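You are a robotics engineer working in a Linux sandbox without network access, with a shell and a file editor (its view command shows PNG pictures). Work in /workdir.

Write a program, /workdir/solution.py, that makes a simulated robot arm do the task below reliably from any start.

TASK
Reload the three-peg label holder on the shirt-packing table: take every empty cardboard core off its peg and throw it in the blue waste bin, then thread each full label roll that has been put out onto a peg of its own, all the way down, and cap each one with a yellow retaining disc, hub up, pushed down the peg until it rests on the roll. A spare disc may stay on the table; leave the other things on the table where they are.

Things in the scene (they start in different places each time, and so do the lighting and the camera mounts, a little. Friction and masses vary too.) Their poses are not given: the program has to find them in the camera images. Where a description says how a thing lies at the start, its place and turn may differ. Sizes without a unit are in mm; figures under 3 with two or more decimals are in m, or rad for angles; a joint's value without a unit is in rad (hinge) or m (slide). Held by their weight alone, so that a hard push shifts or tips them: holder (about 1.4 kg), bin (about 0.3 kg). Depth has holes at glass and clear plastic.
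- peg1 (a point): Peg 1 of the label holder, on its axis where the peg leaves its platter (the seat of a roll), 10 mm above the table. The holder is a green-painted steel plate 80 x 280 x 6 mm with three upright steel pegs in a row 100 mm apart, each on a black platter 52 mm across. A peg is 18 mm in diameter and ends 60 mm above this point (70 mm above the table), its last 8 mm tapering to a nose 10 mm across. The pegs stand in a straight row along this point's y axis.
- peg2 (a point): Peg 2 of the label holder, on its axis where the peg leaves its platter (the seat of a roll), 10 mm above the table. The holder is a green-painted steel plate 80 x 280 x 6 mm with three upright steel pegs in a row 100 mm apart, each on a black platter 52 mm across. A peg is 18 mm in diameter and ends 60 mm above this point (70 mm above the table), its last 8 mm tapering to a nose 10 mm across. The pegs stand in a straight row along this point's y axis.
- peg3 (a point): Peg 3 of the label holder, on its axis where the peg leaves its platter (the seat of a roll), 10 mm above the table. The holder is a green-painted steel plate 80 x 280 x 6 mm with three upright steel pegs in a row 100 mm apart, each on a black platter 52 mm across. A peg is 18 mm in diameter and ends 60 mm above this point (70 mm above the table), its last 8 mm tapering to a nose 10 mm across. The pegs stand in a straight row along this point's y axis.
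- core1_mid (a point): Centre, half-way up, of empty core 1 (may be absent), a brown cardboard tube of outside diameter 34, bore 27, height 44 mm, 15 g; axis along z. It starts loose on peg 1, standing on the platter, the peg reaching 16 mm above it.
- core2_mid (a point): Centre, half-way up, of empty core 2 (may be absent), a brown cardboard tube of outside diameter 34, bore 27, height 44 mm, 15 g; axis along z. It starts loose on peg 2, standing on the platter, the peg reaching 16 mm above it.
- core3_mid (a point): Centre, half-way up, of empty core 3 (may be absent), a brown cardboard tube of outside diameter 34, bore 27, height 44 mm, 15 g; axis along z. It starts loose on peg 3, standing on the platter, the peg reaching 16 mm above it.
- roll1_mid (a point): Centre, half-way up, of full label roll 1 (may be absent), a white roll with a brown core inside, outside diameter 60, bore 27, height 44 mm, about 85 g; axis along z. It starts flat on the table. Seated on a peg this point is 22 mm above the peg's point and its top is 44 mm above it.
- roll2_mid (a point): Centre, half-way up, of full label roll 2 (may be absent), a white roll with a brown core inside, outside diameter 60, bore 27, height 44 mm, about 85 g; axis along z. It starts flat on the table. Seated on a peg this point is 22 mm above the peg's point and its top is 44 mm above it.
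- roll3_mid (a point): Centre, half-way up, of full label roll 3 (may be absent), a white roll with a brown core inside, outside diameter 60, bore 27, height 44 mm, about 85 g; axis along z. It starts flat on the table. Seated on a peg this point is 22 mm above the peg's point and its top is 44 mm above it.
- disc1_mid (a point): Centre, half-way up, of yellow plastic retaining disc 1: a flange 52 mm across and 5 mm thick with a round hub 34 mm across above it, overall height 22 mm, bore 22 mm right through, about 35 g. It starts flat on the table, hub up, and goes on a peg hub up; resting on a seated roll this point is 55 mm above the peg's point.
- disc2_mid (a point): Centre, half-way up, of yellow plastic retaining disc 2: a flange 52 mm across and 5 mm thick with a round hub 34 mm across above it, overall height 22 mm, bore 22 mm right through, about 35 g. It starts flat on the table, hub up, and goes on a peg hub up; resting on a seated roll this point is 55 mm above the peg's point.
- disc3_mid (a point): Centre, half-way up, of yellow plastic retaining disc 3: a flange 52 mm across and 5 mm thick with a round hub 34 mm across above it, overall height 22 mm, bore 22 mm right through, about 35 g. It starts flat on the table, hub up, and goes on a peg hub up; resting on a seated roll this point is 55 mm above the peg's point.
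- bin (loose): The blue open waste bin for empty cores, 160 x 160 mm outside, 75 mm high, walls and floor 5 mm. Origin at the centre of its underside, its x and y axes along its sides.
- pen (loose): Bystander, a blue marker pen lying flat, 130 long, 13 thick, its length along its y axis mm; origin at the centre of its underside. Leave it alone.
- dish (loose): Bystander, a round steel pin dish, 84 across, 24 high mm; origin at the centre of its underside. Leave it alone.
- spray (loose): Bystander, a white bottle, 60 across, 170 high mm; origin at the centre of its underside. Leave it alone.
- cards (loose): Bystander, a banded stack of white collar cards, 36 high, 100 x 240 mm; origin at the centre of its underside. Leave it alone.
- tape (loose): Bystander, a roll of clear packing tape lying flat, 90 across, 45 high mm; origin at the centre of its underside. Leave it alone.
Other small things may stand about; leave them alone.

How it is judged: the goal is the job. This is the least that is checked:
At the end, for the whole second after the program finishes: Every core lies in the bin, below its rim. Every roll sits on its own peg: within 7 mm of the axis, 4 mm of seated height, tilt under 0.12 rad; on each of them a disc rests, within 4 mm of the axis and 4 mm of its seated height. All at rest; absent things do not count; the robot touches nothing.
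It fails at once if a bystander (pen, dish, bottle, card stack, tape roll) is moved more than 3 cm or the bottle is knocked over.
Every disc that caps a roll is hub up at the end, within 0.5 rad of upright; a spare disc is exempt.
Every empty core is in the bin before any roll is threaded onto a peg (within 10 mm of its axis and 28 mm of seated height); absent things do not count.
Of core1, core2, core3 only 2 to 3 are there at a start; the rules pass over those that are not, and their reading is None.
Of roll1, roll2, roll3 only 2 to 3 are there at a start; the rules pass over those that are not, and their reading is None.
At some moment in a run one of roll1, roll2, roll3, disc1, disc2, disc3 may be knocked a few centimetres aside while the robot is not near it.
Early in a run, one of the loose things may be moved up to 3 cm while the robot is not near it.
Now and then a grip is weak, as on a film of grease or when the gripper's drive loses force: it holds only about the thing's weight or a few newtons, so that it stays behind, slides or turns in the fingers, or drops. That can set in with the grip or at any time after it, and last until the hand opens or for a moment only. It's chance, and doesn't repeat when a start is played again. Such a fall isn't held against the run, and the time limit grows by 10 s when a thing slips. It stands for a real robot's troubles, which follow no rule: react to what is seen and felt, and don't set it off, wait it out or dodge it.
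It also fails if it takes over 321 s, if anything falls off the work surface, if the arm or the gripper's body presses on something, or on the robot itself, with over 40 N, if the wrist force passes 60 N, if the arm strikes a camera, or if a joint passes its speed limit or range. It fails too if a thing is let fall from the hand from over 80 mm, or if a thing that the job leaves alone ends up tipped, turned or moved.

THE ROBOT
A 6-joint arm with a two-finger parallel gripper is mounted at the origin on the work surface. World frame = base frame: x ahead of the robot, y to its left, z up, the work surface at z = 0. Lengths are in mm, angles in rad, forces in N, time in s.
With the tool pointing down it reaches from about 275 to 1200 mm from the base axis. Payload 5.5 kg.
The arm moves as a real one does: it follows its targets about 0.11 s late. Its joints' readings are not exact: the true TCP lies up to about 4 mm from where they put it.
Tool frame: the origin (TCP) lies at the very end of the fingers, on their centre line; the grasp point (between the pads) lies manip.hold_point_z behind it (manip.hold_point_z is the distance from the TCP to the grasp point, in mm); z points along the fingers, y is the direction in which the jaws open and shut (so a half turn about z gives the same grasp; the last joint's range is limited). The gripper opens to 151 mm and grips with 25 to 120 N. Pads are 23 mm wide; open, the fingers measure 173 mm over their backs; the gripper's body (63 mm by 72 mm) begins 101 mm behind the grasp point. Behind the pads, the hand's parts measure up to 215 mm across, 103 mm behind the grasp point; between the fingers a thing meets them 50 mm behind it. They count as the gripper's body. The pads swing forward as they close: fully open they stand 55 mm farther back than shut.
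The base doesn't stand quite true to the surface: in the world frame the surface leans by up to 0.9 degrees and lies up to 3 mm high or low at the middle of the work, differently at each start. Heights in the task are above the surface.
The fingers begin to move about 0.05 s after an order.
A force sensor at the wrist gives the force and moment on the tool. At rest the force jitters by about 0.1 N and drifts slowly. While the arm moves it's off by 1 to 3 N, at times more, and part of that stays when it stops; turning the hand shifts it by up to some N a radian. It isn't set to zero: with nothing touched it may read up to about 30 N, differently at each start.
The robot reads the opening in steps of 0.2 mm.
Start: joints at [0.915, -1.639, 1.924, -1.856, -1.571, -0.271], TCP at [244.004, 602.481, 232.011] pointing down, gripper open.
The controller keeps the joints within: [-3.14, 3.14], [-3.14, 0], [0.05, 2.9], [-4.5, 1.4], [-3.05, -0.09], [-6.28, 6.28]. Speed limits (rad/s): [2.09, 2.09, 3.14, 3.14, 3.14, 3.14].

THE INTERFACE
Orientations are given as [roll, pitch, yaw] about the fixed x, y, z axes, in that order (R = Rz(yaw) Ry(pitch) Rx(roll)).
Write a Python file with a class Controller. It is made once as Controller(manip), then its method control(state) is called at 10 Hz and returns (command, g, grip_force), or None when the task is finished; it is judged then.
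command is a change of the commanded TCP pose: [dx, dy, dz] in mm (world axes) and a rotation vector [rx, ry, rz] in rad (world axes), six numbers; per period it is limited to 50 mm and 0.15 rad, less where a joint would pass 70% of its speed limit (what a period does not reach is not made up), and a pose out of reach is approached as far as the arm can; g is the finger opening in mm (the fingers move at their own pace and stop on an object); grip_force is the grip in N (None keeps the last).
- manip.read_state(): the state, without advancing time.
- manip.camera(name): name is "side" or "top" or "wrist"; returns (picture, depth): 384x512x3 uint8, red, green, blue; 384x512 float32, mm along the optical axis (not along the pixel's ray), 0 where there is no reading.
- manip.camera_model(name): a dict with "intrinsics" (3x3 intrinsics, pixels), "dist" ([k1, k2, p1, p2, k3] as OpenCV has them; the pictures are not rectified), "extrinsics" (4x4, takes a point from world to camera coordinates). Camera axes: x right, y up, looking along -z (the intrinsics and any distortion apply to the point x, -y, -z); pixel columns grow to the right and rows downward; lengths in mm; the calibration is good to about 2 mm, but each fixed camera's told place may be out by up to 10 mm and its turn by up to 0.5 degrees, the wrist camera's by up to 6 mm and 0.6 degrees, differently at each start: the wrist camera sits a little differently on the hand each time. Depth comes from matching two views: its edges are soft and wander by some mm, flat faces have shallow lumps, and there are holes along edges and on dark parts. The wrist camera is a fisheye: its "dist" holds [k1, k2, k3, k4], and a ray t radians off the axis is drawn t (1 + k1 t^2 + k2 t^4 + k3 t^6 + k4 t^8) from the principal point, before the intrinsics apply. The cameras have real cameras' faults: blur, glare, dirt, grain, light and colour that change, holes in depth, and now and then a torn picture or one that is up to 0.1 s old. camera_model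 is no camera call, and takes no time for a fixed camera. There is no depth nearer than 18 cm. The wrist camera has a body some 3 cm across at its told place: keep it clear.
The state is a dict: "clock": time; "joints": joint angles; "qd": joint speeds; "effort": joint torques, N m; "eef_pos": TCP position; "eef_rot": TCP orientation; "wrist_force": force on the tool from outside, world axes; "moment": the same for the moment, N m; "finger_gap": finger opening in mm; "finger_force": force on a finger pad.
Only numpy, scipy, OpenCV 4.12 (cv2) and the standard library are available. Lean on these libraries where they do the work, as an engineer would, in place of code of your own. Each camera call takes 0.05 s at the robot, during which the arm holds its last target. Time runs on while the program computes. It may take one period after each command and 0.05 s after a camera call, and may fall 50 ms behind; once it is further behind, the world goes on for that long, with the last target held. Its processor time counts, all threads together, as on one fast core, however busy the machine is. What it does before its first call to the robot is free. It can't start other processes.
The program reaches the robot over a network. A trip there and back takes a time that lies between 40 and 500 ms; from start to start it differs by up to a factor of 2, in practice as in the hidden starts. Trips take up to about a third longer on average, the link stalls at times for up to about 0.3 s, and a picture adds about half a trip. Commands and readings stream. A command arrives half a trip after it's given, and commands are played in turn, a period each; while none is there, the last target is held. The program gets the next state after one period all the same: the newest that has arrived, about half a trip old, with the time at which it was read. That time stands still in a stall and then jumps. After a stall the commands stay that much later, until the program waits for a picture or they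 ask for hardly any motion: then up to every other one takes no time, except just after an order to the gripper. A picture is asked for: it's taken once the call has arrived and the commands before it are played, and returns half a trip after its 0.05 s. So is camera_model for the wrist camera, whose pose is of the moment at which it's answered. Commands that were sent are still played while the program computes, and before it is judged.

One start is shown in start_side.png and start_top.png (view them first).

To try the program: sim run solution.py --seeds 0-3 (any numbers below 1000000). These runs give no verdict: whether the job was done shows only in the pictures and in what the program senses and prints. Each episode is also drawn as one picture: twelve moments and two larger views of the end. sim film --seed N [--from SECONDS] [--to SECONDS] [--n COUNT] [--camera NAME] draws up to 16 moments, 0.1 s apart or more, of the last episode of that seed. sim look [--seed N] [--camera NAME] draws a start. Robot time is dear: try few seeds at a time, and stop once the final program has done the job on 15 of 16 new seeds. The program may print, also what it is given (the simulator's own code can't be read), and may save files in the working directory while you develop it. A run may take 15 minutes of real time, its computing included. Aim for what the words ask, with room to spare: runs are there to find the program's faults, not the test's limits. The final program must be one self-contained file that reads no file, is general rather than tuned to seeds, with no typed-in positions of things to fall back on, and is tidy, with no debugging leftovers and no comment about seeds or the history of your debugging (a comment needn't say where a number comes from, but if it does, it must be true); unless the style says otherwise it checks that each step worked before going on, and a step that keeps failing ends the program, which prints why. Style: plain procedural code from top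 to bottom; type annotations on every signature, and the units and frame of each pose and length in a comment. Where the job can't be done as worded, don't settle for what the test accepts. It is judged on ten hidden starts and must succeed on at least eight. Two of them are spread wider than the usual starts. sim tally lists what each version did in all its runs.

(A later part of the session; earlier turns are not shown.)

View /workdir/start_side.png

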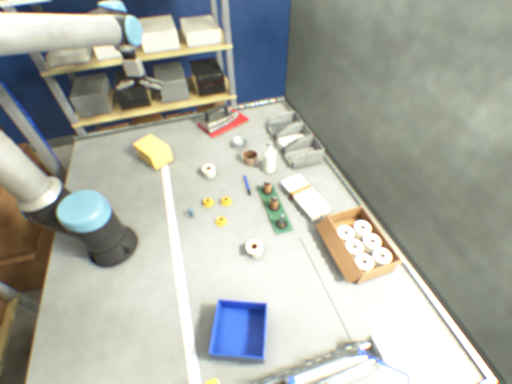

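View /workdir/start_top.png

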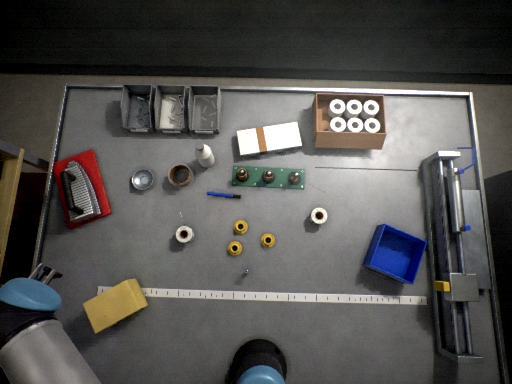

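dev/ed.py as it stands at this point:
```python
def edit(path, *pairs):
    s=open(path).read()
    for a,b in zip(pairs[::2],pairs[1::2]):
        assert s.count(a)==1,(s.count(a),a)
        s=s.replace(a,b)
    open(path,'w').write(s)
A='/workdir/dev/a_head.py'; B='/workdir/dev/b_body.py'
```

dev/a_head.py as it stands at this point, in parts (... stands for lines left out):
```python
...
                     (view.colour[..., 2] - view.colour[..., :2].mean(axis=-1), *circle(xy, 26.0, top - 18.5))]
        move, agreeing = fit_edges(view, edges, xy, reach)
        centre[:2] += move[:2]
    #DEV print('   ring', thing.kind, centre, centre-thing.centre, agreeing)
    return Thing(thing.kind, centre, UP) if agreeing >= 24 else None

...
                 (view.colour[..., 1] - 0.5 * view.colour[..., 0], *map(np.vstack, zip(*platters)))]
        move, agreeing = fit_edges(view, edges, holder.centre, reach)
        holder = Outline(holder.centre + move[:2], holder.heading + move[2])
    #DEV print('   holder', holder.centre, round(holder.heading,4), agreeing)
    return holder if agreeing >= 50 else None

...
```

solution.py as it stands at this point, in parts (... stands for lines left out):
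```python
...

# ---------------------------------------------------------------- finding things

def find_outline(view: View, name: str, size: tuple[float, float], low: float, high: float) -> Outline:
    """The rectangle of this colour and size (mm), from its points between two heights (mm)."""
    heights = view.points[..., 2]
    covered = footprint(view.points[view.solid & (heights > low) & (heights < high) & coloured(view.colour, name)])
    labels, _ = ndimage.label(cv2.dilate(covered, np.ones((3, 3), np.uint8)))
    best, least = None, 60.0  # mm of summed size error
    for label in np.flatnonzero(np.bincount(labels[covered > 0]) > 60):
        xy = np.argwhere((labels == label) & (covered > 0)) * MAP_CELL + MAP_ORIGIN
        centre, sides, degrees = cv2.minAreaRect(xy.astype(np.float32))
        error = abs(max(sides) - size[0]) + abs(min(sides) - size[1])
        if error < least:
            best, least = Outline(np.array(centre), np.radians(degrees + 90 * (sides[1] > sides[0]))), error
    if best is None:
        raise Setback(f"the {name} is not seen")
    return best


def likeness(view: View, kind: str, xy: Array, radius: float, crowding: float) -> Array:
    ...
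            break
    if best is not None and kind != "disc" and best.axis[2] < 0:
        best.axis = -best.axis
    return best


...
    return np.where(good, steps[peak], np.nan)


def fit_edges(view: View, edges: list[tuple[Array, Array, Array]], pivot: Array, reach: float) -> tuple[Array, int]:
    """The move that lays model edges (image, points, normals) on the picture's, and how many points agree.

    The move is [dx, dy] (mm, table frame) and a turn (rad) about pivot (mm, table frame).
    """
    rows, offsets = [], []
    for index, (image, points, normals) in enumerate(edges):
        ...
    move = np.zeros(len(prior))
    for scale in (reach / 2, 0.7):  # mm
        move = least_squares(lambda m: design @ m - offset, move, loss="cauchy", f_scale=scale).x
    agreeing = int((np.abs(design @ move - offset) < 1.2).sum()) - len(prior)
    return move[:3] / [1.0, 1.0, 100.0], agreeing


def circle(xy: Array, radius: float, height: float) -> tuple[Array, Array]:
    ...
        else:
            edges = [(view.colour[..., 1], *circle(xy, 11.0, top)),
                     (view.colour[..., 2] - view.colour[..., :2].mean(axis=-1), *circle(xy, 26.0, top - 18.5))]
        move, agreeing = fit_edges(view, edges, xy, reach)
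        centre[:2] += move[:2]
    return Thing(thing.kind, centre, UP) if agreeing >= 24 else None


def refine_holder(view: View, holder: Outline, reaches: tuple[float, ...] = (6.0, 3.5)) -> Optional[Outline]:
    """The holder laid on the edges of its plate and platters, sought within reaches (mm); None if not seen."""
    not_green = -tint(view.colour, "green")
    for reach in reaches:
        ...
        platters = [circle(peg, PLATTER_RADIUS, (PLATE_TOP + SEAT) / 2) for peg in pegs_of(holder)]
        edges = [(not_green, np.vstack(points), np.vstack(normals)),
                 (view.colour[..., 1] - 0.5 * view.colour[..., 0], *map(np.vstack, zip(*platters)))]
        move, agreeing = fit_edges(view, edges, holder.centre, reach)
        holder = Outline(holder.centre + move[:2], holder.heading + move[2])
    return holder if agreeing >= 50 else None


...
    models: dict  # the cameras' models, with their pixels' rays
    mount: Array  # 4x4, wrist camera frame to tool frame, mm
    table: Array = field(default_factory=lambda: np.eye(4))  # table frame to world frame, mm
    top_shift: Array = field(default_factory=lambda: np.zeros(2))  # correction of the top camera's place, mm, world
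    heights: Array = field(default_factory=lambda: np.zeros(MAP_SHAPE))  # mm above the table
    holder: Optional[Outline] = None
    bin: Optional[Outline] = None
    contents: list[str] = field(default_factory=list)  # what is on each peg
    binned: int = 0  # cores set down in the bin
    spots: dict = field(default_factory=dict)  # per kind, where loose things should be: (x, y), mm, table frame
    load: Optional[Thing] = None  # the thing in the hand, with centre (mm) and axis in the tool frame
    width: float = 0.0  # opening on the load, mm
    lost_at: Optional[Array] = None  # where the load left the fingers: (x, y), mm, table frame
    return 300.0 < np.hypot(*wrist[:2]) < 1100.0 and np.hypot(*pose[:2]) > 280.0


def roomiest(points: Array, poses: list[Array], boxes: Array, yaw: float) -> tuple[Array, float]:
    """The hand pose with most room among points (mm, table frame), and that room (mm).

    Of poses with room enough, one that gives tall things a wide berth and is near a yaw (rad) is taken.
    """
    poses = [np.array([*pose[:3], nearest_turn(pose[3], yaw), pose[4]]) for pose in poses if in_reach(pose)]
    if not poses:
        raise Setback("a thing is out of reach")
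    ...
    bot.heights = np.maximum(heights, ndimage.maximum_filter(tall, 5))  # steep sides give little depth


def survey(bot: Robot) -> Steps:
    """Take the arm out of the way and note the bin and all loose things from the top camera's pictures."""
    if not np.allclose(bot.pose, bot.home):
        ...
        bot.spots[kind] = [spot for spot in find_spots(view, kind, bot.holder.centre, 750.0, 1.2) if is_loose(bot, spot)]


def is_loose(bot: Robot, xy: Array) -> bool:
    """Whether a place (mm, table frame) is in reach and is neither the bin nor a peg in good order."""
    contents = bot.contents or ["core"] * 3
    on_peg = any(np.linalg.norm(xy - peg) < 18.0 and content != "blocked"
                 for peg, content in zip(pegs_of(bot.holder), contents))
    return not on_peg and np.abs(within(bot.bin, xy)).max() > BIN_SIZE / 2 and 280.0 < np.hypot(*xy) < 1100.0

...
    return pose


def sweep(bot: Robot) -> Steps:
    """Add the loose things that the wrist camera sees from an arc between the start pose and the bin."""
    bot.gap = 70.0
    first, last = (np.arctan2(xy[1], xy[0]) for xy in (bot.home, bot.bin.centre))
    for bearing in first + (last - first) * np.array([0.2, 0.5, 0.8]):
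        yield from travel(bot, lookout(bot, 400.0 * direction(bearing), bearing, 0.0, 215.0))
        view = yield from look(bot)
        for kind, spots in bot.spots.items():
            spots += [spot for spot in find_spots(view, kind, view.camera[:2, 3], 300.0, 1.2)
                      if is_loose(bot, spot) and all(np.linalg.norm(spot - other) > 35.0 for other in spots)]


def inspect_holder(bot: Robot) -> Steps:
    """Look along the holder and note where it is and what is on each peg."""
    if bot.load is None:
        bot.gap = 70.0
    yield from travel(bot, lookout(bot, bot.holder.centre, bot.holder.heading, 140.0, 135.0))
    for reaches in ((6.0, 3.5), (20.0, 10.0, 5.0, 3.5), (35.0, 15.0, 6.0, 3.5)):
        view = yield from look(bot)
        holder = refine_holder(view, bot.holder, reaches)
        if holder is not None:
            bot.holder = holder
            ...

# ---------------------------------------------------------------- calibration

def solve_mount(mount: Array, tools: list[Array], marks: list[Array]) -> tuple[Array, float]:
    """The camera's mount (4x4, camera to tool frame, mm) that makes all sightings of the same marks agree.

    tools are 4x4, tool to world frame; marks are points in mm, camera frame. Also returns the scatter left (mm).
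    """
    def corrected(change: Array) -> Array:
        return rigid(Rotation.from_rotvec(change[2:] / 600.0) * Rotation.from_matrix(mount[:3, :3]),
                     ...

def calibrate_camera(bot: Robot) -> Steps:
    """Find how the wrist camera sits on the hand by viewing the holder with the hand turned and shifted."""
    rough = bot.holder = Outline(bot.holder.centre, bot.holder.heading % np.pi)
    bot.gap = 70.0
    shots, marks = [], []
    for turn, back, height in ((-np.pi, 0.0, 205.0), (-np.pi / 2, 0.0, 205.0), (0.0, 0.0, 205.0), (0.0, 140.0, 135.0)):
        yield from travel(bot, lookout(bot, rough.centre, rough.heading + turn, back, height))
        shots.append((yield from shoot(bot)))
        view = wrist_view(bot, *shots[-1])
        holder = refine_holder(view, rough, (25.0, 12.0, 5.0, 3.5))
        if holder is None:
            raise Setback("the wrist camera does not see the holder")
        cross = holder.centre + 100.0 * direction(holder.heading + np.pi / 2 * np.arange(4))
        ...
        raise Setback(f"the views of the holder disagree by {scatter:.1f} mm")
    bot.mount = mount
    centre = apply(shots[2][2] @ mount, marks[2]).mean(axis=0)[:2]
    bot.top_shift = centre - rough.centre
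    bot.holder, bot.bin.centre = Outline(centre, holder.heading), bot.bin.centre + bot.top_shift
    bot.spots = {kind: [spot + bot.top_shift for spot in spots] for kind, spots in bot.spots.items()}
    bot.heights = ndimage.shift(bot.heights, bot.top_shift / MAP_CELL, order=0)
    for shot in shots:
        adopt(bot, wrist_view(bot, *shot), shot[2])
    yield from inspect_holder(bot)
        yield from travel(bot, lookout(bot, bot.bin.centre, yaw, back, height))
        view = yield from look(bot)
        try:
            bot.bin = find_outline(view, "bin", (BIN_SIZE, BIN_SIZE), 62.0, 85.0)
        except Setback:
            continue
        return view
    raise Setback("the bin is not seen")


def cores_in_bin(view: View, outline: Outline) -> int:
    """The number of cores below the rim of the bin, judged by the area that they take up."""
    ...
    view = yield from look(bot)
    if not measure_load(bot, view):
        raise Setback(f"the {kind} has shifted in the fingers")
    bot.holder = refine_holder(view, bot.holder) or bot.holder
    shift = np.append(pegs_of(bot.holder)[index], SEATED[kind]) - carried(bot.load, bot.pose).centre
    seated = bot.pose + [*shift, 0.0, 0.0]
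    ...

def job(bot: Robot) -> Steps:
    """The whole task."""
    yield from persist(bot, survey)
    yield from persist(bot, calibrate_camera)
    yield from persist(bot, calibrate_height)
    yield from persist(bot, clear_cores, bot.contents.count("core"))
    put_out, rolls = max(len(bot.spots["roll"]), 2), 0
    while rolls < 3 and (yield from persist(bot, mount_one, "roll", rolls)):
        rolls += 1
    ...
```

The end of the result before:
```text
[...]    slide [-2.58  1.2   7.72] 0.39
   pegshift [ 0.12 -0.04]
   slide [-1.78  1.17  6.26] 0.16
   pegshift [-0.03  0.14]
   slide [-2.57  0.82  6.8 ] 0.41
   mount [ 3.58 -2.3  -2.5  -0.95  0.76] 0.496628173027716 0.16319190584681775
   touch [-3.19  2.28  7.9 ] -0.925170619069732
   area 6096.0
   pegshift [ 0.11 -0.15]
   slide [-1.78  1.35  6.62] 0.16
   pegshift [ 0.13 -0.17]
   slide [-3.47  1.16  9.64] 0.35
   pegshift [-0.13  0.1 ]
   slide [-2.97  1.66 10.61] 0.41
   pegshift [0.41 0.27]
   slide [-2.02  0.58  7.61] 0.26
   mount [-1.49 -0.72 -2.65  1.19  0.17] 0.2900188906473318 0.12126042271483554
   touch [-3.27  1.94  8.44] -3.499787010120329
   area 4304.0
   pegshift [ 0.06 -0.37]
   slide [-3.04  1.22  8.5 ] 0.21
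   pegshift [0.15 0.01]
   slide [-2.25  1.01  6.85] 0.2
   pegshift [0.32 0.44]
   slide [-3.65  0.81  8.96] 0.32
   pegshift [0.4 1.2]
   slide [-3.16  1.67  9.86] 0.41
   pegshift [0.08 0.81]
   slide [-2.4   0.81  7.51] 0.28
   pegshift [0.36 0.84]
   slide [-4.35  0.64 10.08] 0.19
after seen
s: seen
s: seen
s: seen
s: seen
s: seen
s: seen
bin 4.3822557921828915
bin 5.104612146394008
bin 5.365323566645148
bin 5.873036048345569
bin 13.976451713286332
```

```bash
cd /workdir; python3 - <<'E'
exec(open('dev/load.py').read())
S,L,H=load('r_3424417218'); s=S[0]; v=view_of(s)
m=coloured(v.colour,'bin'); t=tint(v.colour,'blue')
fp=footprint(v.points[v.solid&m&(v.points[...,2]>-10)&(v.points[...,2]<90)])
g=lambda a:np.dstack([np.clip(a*255,0,255).astype('u1')]*3)
d=cv2.applyColorMap(np.clip((np.nan_to_num(v.points[...,2])+10)/130*255,0,255).astype('u1'),cv2.COLORMAP_TURBO); d[s[1][1]==0]=0
cv2.imwrite('m.png',cv2.resize(np.vstack([np.hstack([s[1][0][...,::-1],g(t)]),np.hstack([d,cv2.resize(g(fp[::-1,::-1]),(512,384))])]),None,fx=1.8,fy=1.8))
E
```

View /workdir/m.png

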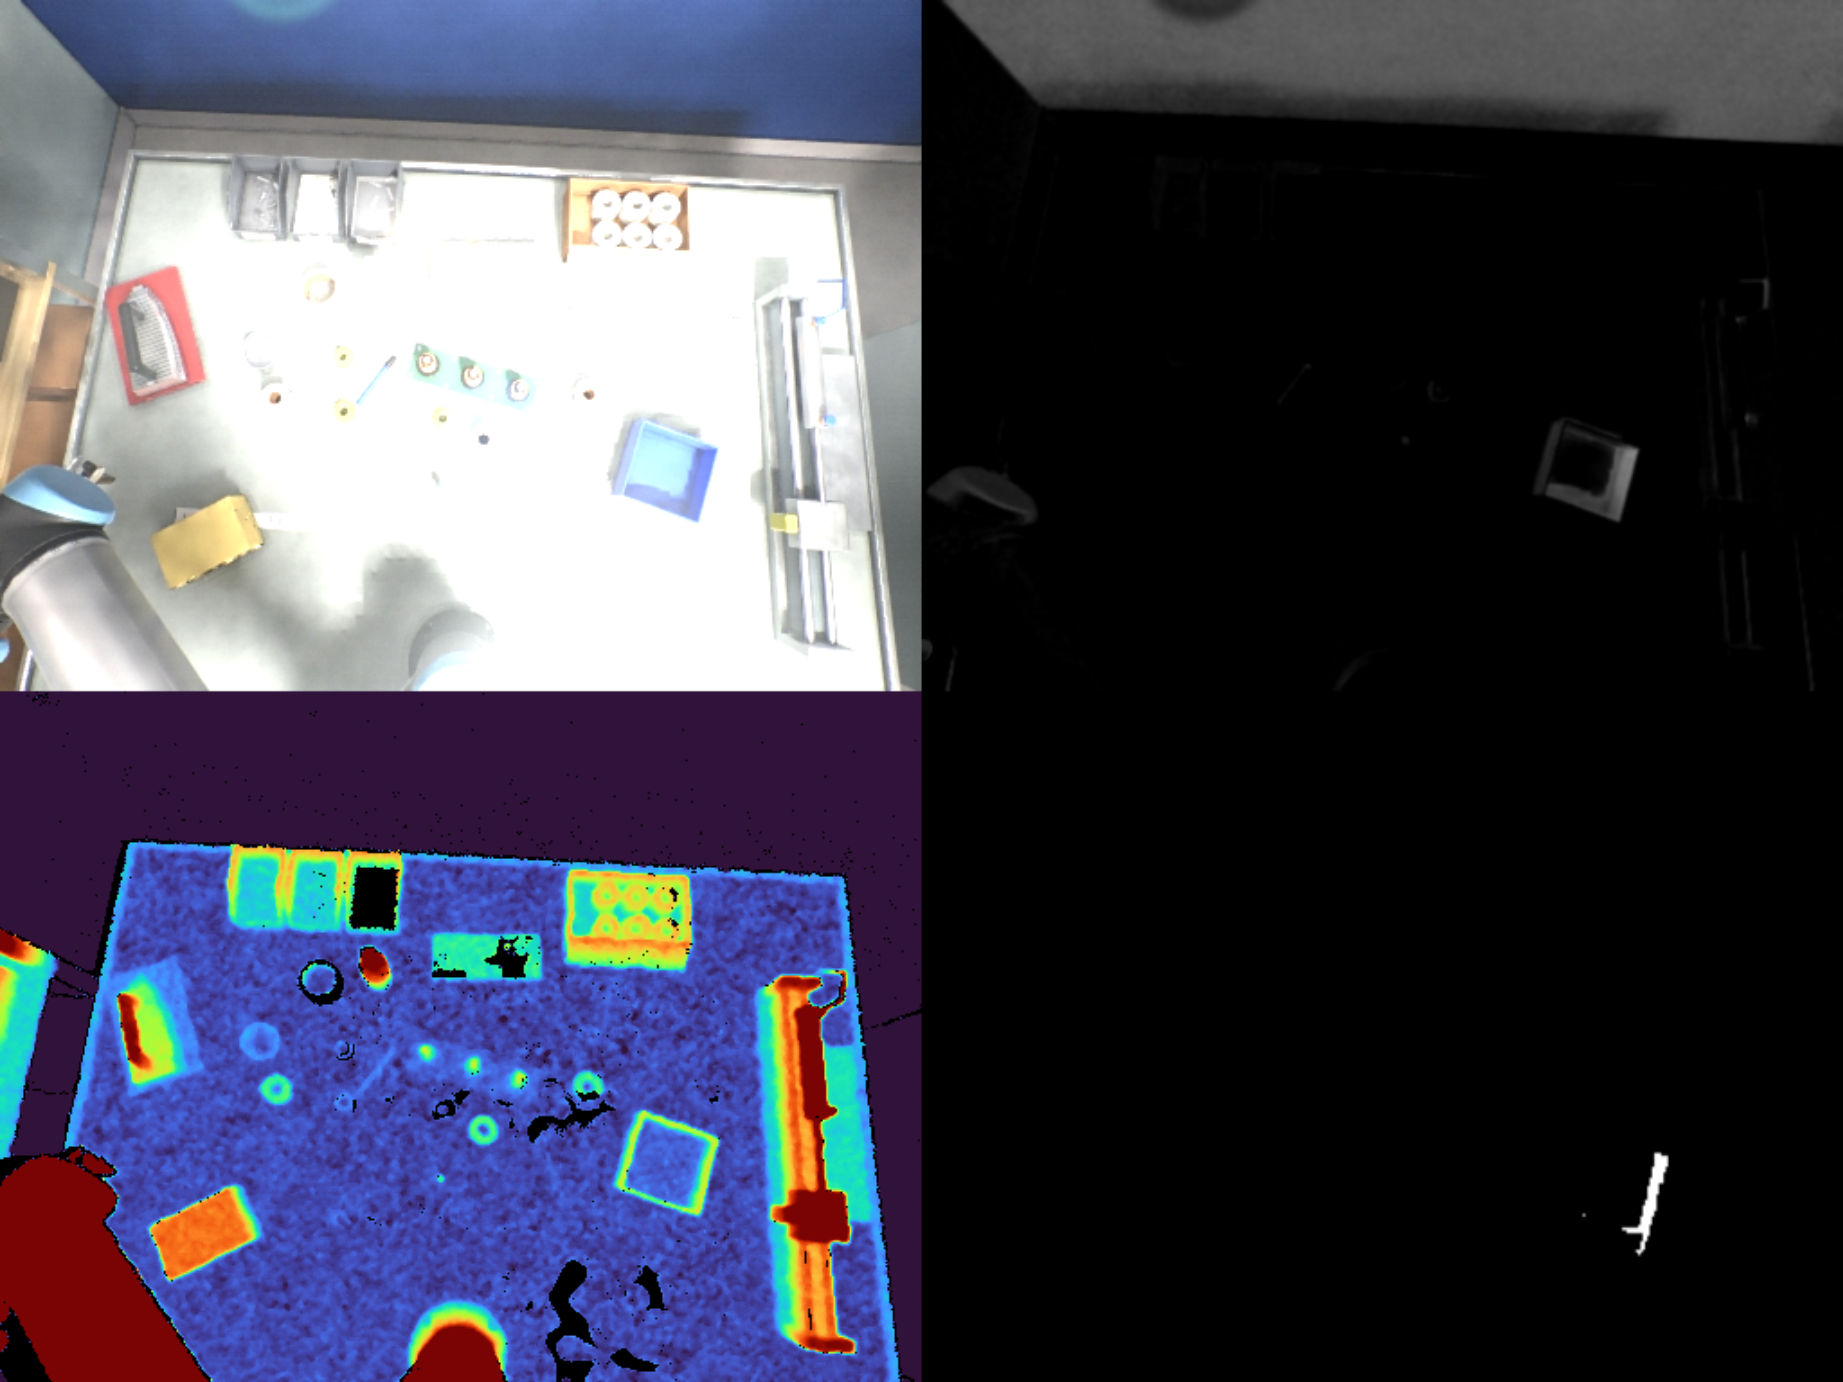

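```bash
cd /workdir; mkdir -p looks; for s in 11 $(seq 100 134); do for c in top wrist side; do p=$(sim look --seed $s --camera $c | awk '{print $2}'); mv $p looks/${c}_$s.png; done; done; python3 - <<'E'
import cv2,numpy as np
seeds=[11]+list(range(100,135))
for c in ('top','wrist','side'):
    ims=[]
    for s in seeds:
        i=cv2.resize(cv2.imread(f'looks/{c}_{s}.png'),(320,240),interpolation=cv2.INTER_AREA); cv2.putText(i,str(s),(4,16),0,0.6,(0,0,255),2); ims.append(i)
    cv2.imwrite(f'm_{c}.png',np.vstack([np.hstack(ims[i:i+6]) for i in range(0,36,6)]))
E
```

View /workdir/m_top.png

View /workdir/m_wrist.png

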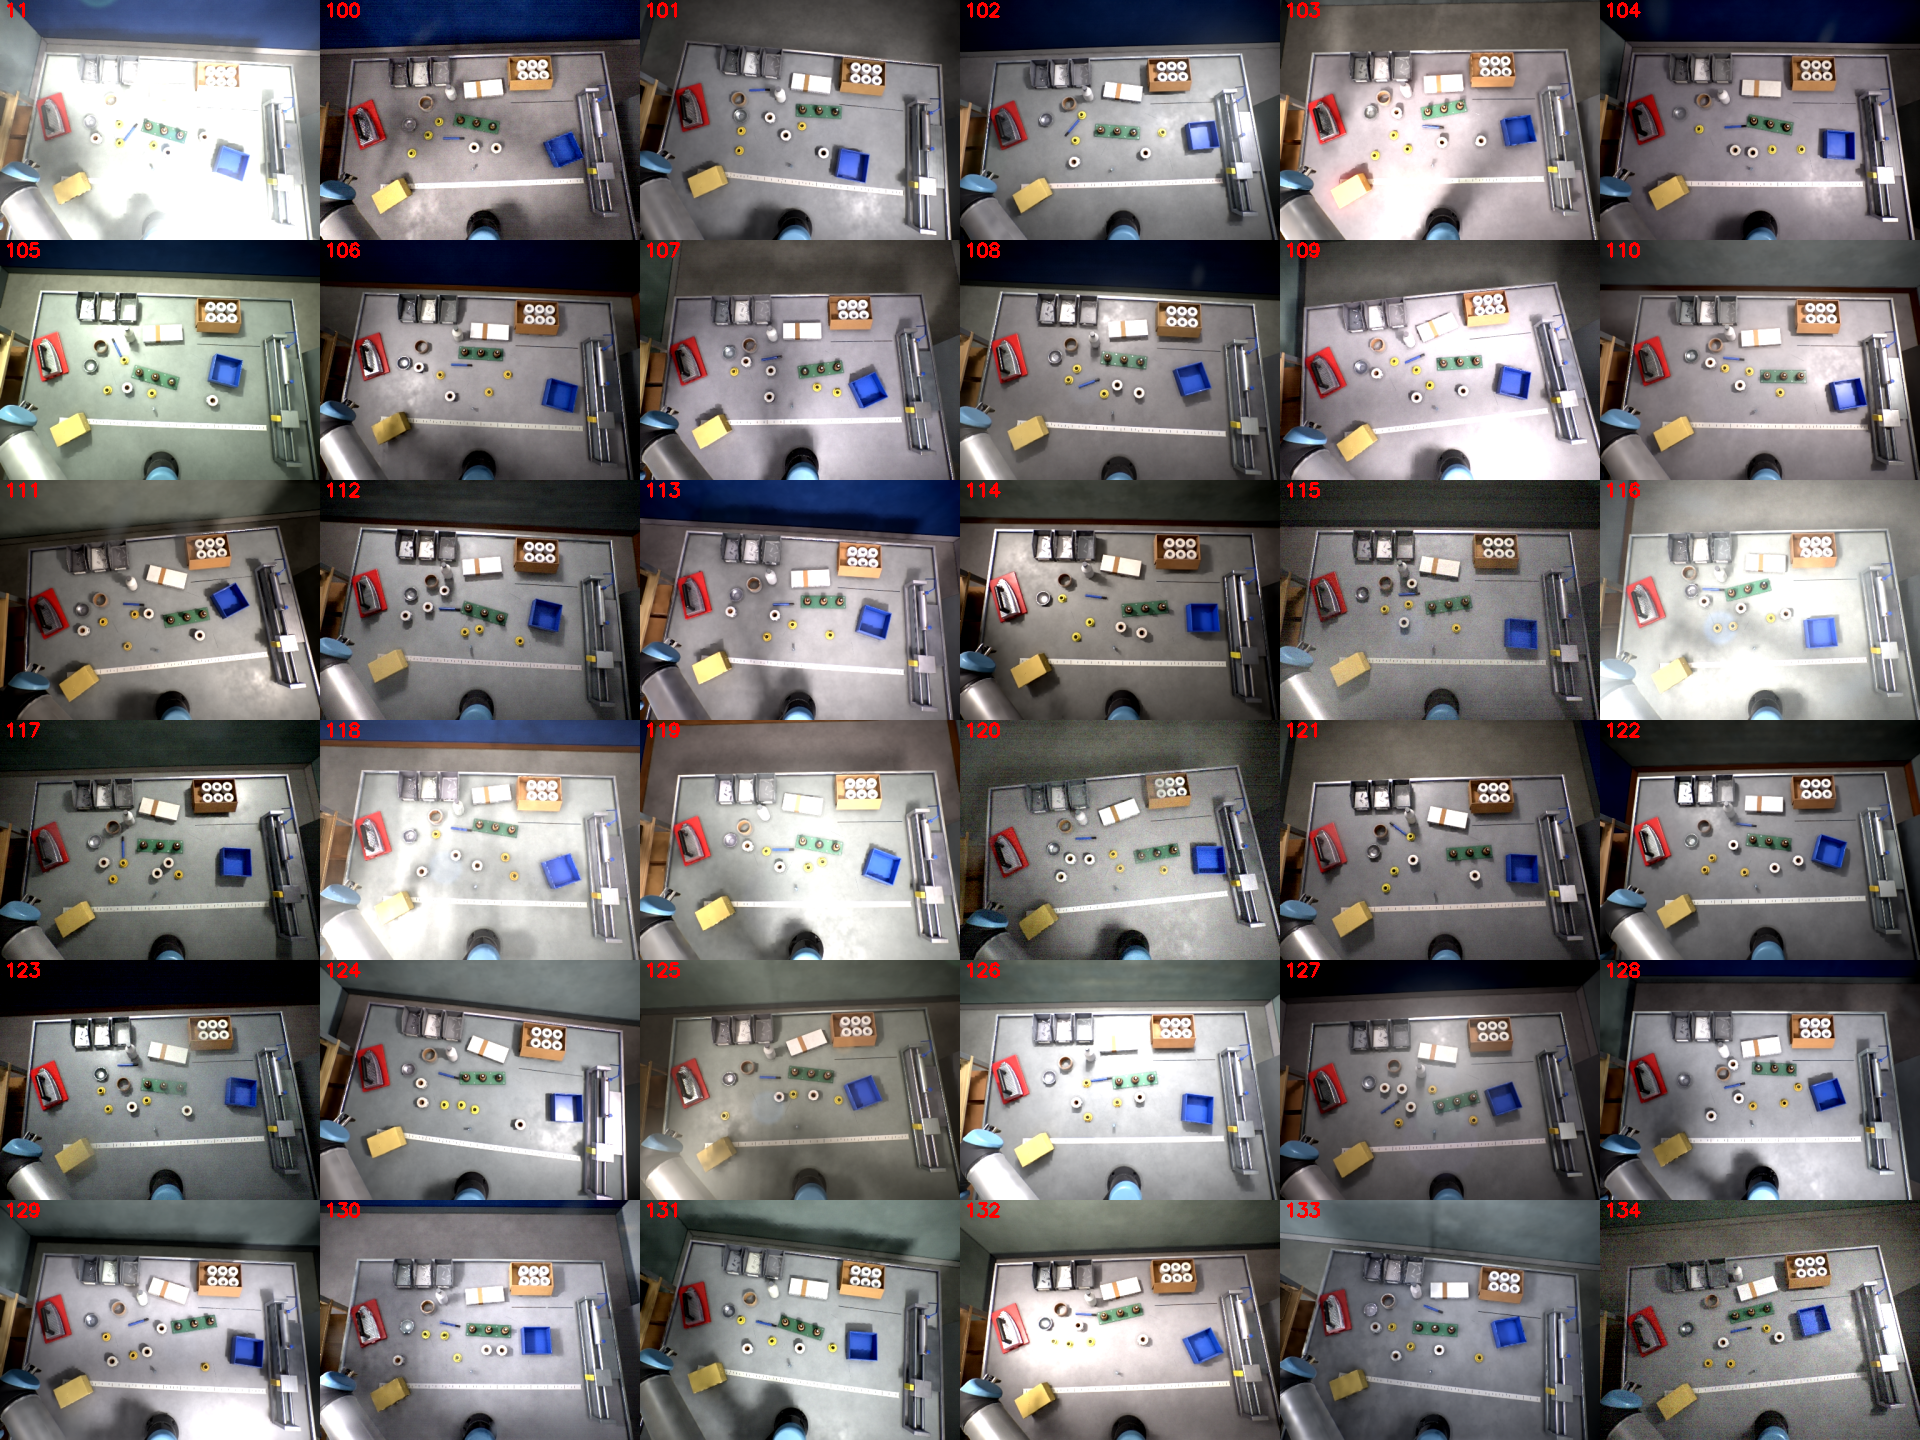

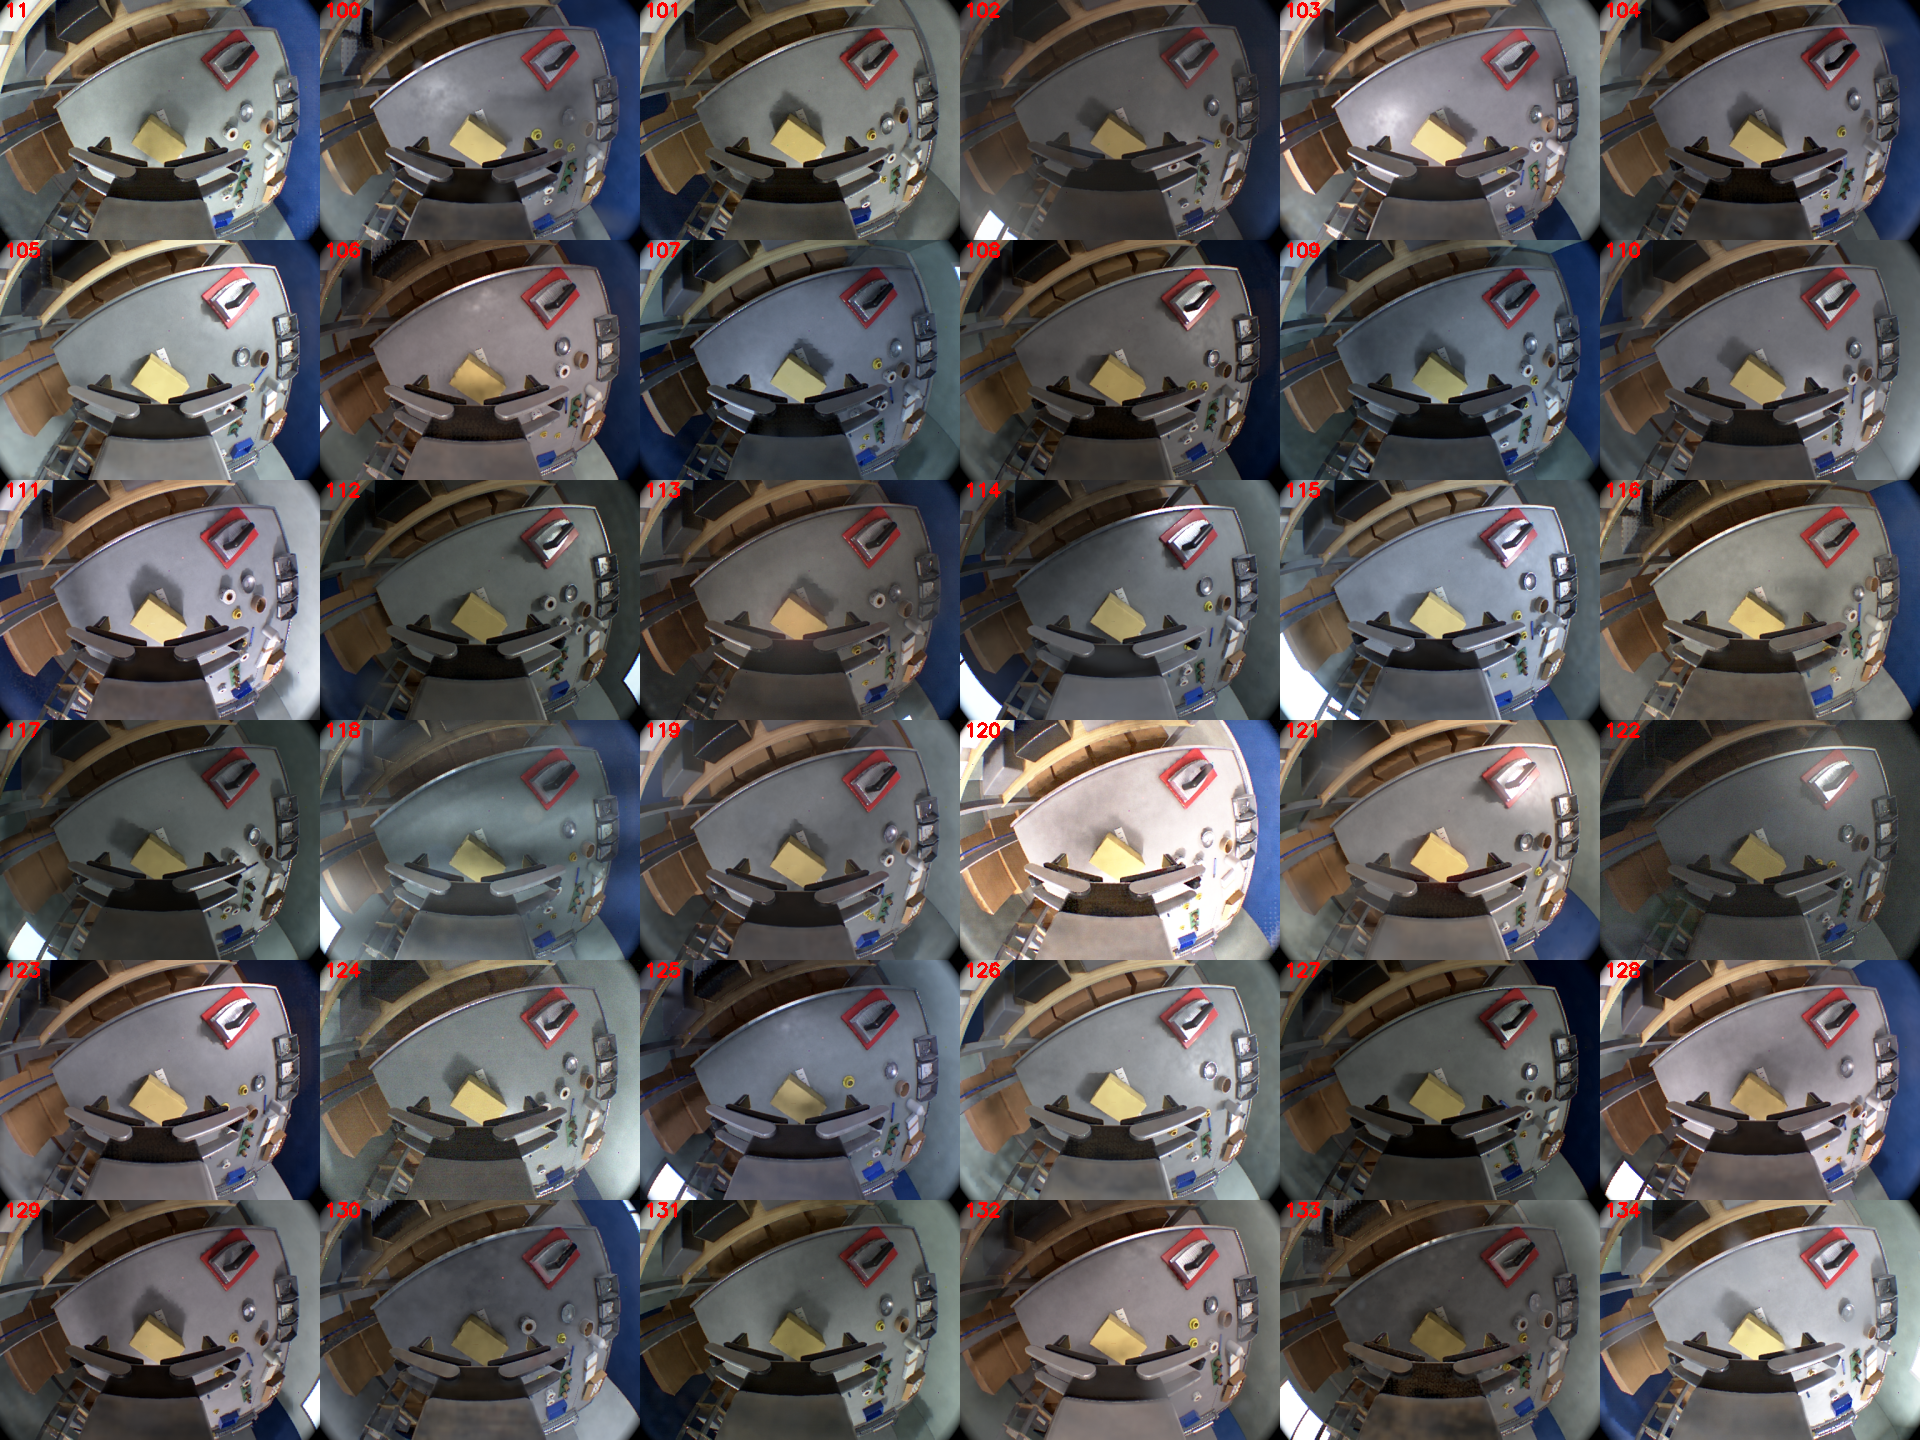

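```bash
cd /workdir/dev; python3 - <<'E'
from ed import *
edit(A,'''low: float, high: float) -> Outline:
    """The rectangle of this colour and size (mm), from its points between two heights (mm)."""''',
'''low: float, high: float) -> Optional[Outline]:
    """The rectangle of this colour and size (mm), from its points between two heights (mm); None if not seen."""''',
'None, 60.0  # mm of summed','None, 36.0  # mm of summed',
'''    if best is None:
        raise Setback(f"the {name} is not seen")
    return best
''','''    return best
''','np.radians(degrees + 90 * (sides[1] > sides[0]))), error','np.radians(degrees + 90 * (sides[1] > sides[0])) % np.pi), error',
'''-> tuple[Array, int]:
    """The move that lays model edges (image, points, normals) on the picture's, and how many points agree.

    The move is [dx, dy] (mm, table frame) and a turn (rad) about pivot (mm, table frame).
''','''-> tuple[Array, float]:
    """The move that lays model edges (image, points, normals) on the picture's, and its support.

    The move is [dx, dy] (mm, table frame) and a turn (rad) about pivot (mm, table frame). The support is
    the number of agreeing points that hold it in its loosest direction.
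''','''    agreeing = int((np.abs(design @ move - offset) < 1.2).sum()) - len(prior)
    return move[:3] / [1.0, 1.0, 100.0], agreeing
''','''    agreeing = design[np.abs(design @ move - offset) < 1.2, :2]
    return move[:3] / [1.0, 1.0, 100.0], float(np.linalg.eigvalsh(agreeing.T @ agreeing)[0])
''','''        move, agreeing = fit_edges(view, edges, xy, reach)''','''        move, support = fit_edges(view, edges, xy, reach)''',
'centre-thing.centre, agreeing)','centre-thing.centre, round(support))','if agreeing >= 24 else','if support >= 12 else',
'''def refine_holder(view: View, holder: Outline, reaches: tuple[float, ...] = (6.0, 3.5)) -> Optional[Outline]:
    """The holder laid on the edges of its plate and platters, sought within reaches (mm); None if not seen."""''',
'''def refine_holder(view: View, holder: Outline, reaches: tuple[float, ...], least: float) -> Optional[Outline]:
    """The holder laid on the edges of its plate and platters, sought within reaches (mm) in turn.

    None if the fit has less support than least.
    """''','move, agreeing = fit_edges(view, edges, holder.centre','move, support = fit_edges(view, edges, holder.centre',
'round(holder.heading,4), agreeing)','round(holder.heading,4), round(support))','if agreeing >= 50 else','if support >= least else')
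s=open(B).read(); a=s.index('def survey'); b=s.index('def is_loose')
s=s[:a]+'''def take_stock(bot: Robot, view: View, radius: float) -> None:
    """Note the holder and the bin, if not yet known, and the loose things within radius (mm) of the camera."""
    bot.holder = bot.holder or find_outline(view, "holder", PLATE_SIZE, -10.0, 25.0)
    bot.bin = bot.bin or find_outline(view, "bin", (BIN_SIZE, BIN_SIZE), -10.0, 90.0)
    for kind, spots in bot.spots.items():
        spots += [spot for spot in find_spots(view, kind, view.camera[:2, 3], radius, 1.2)
                  if all(np.linalg.norm(spot - other) > 40.0 for other in spots)]


def survey(bot: Robot) -> Steps:
    """Take the arm out of the way and take stock from the top camera's pictures."""
    if not np.allclose(bot.pose, bot.home):
        yield from travel(bot, bot.home)
        yield from settle(bot)
    pictures, depths = map(np.array, zip(*(bot.manip.camera("top") for _ in range(3))))
    depth = depths.sum(axis=0) / np.maximum((depths > 0).sum(axis=0), 1).astype(np.float32)
    view = make_view(np.median(pictures, axis=0), depth, bot.models["top"], camera_pose(bot.models["top"]), 550.0)
    #DEV SHOTS.append(('top', view, bot.pose.copy(), None, bot.state['clock']))
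    if bot.holder is None:
        set_table(bot, view.table)
    elif (seen := find_outline(view, "holder", PLATE_SIZE, -10.0, 25.0)) is not None:
        view.points[..., :2] += bot.holder.centre - seen.centre  # the camera's told place is not exact
        view.camera[:2, 3] += bot.holder.centre - seen.centre
    points = np.vstack([view.points[view.solid], unseen_points(view, ndimage.binary_opening(depth == 0, np.ones((2, 2))))])
    update_map(bot, points[np.linalg.norm(points[:, :2] - bot.home[:2], axis=1) > 120.0])
    take_stock(bot, view, 750.0)


'''+s[b:]
a=s.index('def sweep'); b=s.index('def inspect_holder')
s=s[:a]+'''def sweep(bot: Robot) -> Steps:
    """Take stock with the wrist camera, from high on an arc across the front of the robot."""
    bot.gap = 70.0
    for bearing in (0.75, 0.25, -0.25, -0.75):  # rad, about the base
        yield from travel(bot, lookout(bot, 450.0 * direction(bearing), bearing, 0.0, 290.0))
        take_stock(bot, (yield from look(bot)), 330.0)


def find_fixtures(bot: Robot) -> Steps:
    """Find the holder and the bin: with the top camera or, where glare blinds that, with the wrist camera."""
    for search in (survey, sweep):
        yield from search(bot)
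        if bot.holder is not None and bot.bin is not None:
            return
    raise Setback(f"the {'holder' if bot.holder is None else 'bin'} is not seen")


'''+s[b:]
open(B,'w').write(s)
edit(B,'''    top_shift: Array = field(default_factory=lambda: np.zeros(2))  # correction of the top camera's place, mm, world
''','','''    spots: dict = field(default_factory=dict)  # per kind, where loose things should be: (x, y), mm, table frame
''','''    spots: dict = field(default_factory=lambda: {kind: [] for kind in TUBES})  # of loose things: mm, table frame
''','''    contents = bot.contents or ["core"] * 3
''','','zip(pegs_of(bot.holder), contents))','zip(pegs_of(bot.holder), bot.contents))',
'refine_holder(view, bot.holder, reaches)','refine_holder(view, bot.holder, reaches, 12.0)',
'refine_holder(view, bot.holder) or','refine_holder(view, bot.holder, (4.0, 3.0), 15.0) or',
'''    rough = bot.holder = Outline(bot.holder.centre, bot.holder.heading % np.pi)
''','''    rough = bot.holder
''','''        holder = refine_holder(view, rough, (25.0, 12.0, 5.0, 3.5))
''','''        holder = refine_holder(view, rough, (25.0, 12.0, 5.0, 3.5), 30.0)
        if holder is None and (seen := find_outline(view, "holder", PLATE_SIZE, -10.0, 25.0)) is not None:
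            holder = refine_holder(view, Outline(seen.centre, rough.heading), (25.0, 12.0, 5.0, 3.5), 30.0)
''','''    bot.top_shift = centre - rough.centre
    bot.holder, bot.bin.centre = Outline(centre, holder.heading), bot.bin.centre + bot.top_shift
    bot.spots = {kind: [spot + bot.top_shift for spot in spots] for kind, spots in bot.spots.items()}
    bot.heights = ndimage.shift(bot.heights, bot.top_shift / MAP_CELL, order=0)
''','''    shift = centre - rough.centre  # all that was seen so far is out by about as much
    bot.holder, bot.bin.centre = Outline(centre, holder.heading), bot.bin.centre + shift
    bot.spots = {kind: [spot + shift for spot in spots] for kind, spots in bot.spots.items()}
    bot.heights = ndimage.shift(bot.heights, shift / MAP_CELL, order=0)
''','''        try:
            bot.bin = find_outline(view, "bin", (BIN_SIZE, BIN_SIZE), 62.0, 85.0)
        except Setback:
            continue
        #DEV print('   bin', bot.bin)
        return view
''','''        seen = find_outline(view, "bin", (BIN_SIZE, BIN_SIZE), 62.0, 85.0)
        if seen is not None:
            bot.bin = seen
            return view
''','persist(bot, survey)','persist(bot, find_fixtures)',
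'''    yield from persist(bot, calibrate_height)
''','''    yield from persist(bot, calibrate_height)
    bot.spots = {kind: [spot for spot in spots if is_loose(bot, spot)] for kind, spots in bot.spots.items()}
''')
E
cd ..; python3 dev/build.py; python3 - <<'E' | grep -v -E 'spot|outline' | awk '{printf "%s ", $NF} END{print ""}'
exec(open('dev/load.py').read())
for f in ('r_4199730340','r_4016953670'):
    S,L,H=load(f); T=open(f'data/{f}.txt').read().split('\n'); h=None
    import re
    hs=[l for l in T if l.startswith('   holder')]; m=re.findall(r'-?\d+\.?\d*',hs[-1]); h=Outline(np.array([float(m[0]),float(m[1])]),float(m[2]))
    for s in S:
        if s[0]=='wrist' and abs(s[2][3]-h.heading)<0.05 and abs(within(h,s[2][:2])[1])<5: print('|%d'%within(h,s[2][:2])[0]); refine_holder(view_of(s),h,(4,3),0)
E
rm data/r_*.pkl; mv data/r_*.txt data/old; sim run dev/devsol.py --seeds 11,118,120,127
```

```text
|-139 71 |-139 79 |-144 59 |-139 47 |-44 54 |-139 29 |54 42 |-139 9 |-144 9 |-138 10 |-44 4 |-139 10 |-139 9 |54 19 |-139 12 |-139 70 |-139 80 |-144 50 |-139 49 |-45 54 |-139 30 |-144 25 |-139 30 |-44 32 |-139 29 
seed 11: ran (157.65 s, 0.99 s of it while the program computed)
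  peaks (forces smoothed over 0.04 s; joint_speed as a share of its limit): {'wrist_N': 22.79, 'joint_speed': 0.41}
  printed:
    44 s: the grip on the core is weak
    146 s: the holder is not seen
    147 s: the holder is not seen
    150 s: the holder is not seen
    151 s: the holder is not seen
    153 s: the holder is not seen
    156 s: the holder is not seen
    stopped after 156 s: mount_one keeps failing: the holder is not seen
    /workdir/data/r_5346310132
seed 118: ran (148.51 s, 0.89 s of it while the program computed)
  peaks (forces smoothed over 0.04 s; joint_speed as a share of its limit): {'wrist_N': 17.45, 'joint_speed': 0.41}
  printed:
    53 s: the grip on the core is weak
    138 s: the holder is not seen
    140 s: the holder is not seen
    142 s: the holder is not seen
    143 s: the holder is not seen
    145 s: the holder is not seen
    147 s: the holder is not seen
    stopped after 147 s: mount_one keeps failing: the holder is not seen
    /workdir/data/r_5331362715
seed 120: ran (134.06 s, 1.15 s of it while the program computed)
  peaks (forces smoothed over 0.04 s; joint_speed as a share of its limit): {'wrist_N': 19.01, 'joint_speed': 0.41}
  printed:
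    122 s: the holder is not seen
    124 s: the holder is not seen
    126 s: the holder is not seen
    128 s: the holder is not seen
    130 s: the holder is not seen
    132 s: the holder is not seen
    stopped after 132 s: mount_one keeps failing: the holder is not seen
    /workdir/data/r_5275344930
seed 127: ran (147.73 s, 1.12 s of it while the program computed)
  peaks (forces smoothed over 0.04 s; joint_speed as a share of its limit): {'wrist_N': 18.57, 'joint_speed': 0.41}
  printed:
    23 s: the core slipped out of the fingers
    137 s: the holder is not seen
    139 s: the holder is not seen
    141 s: the holder is not seen
    143 s: the holder is not seen
    144 s: the holder is not seen
    146 s: the holder is not seen
    stopped after 146 s: mount_one keeps failing: the holder is not seen
    /workdir/data/r_5371674865
seed 11 drawn, picture: /workdir/pics/film_26_11.png
seed 118 drawn, picture: /workdir/pics/film_26_118.png
seed 120 drawn, picture: /workdir/pics/film_26_120.png
seed 127 drawn, picture: /workdir/pics/film_26_127.png
4 run
```

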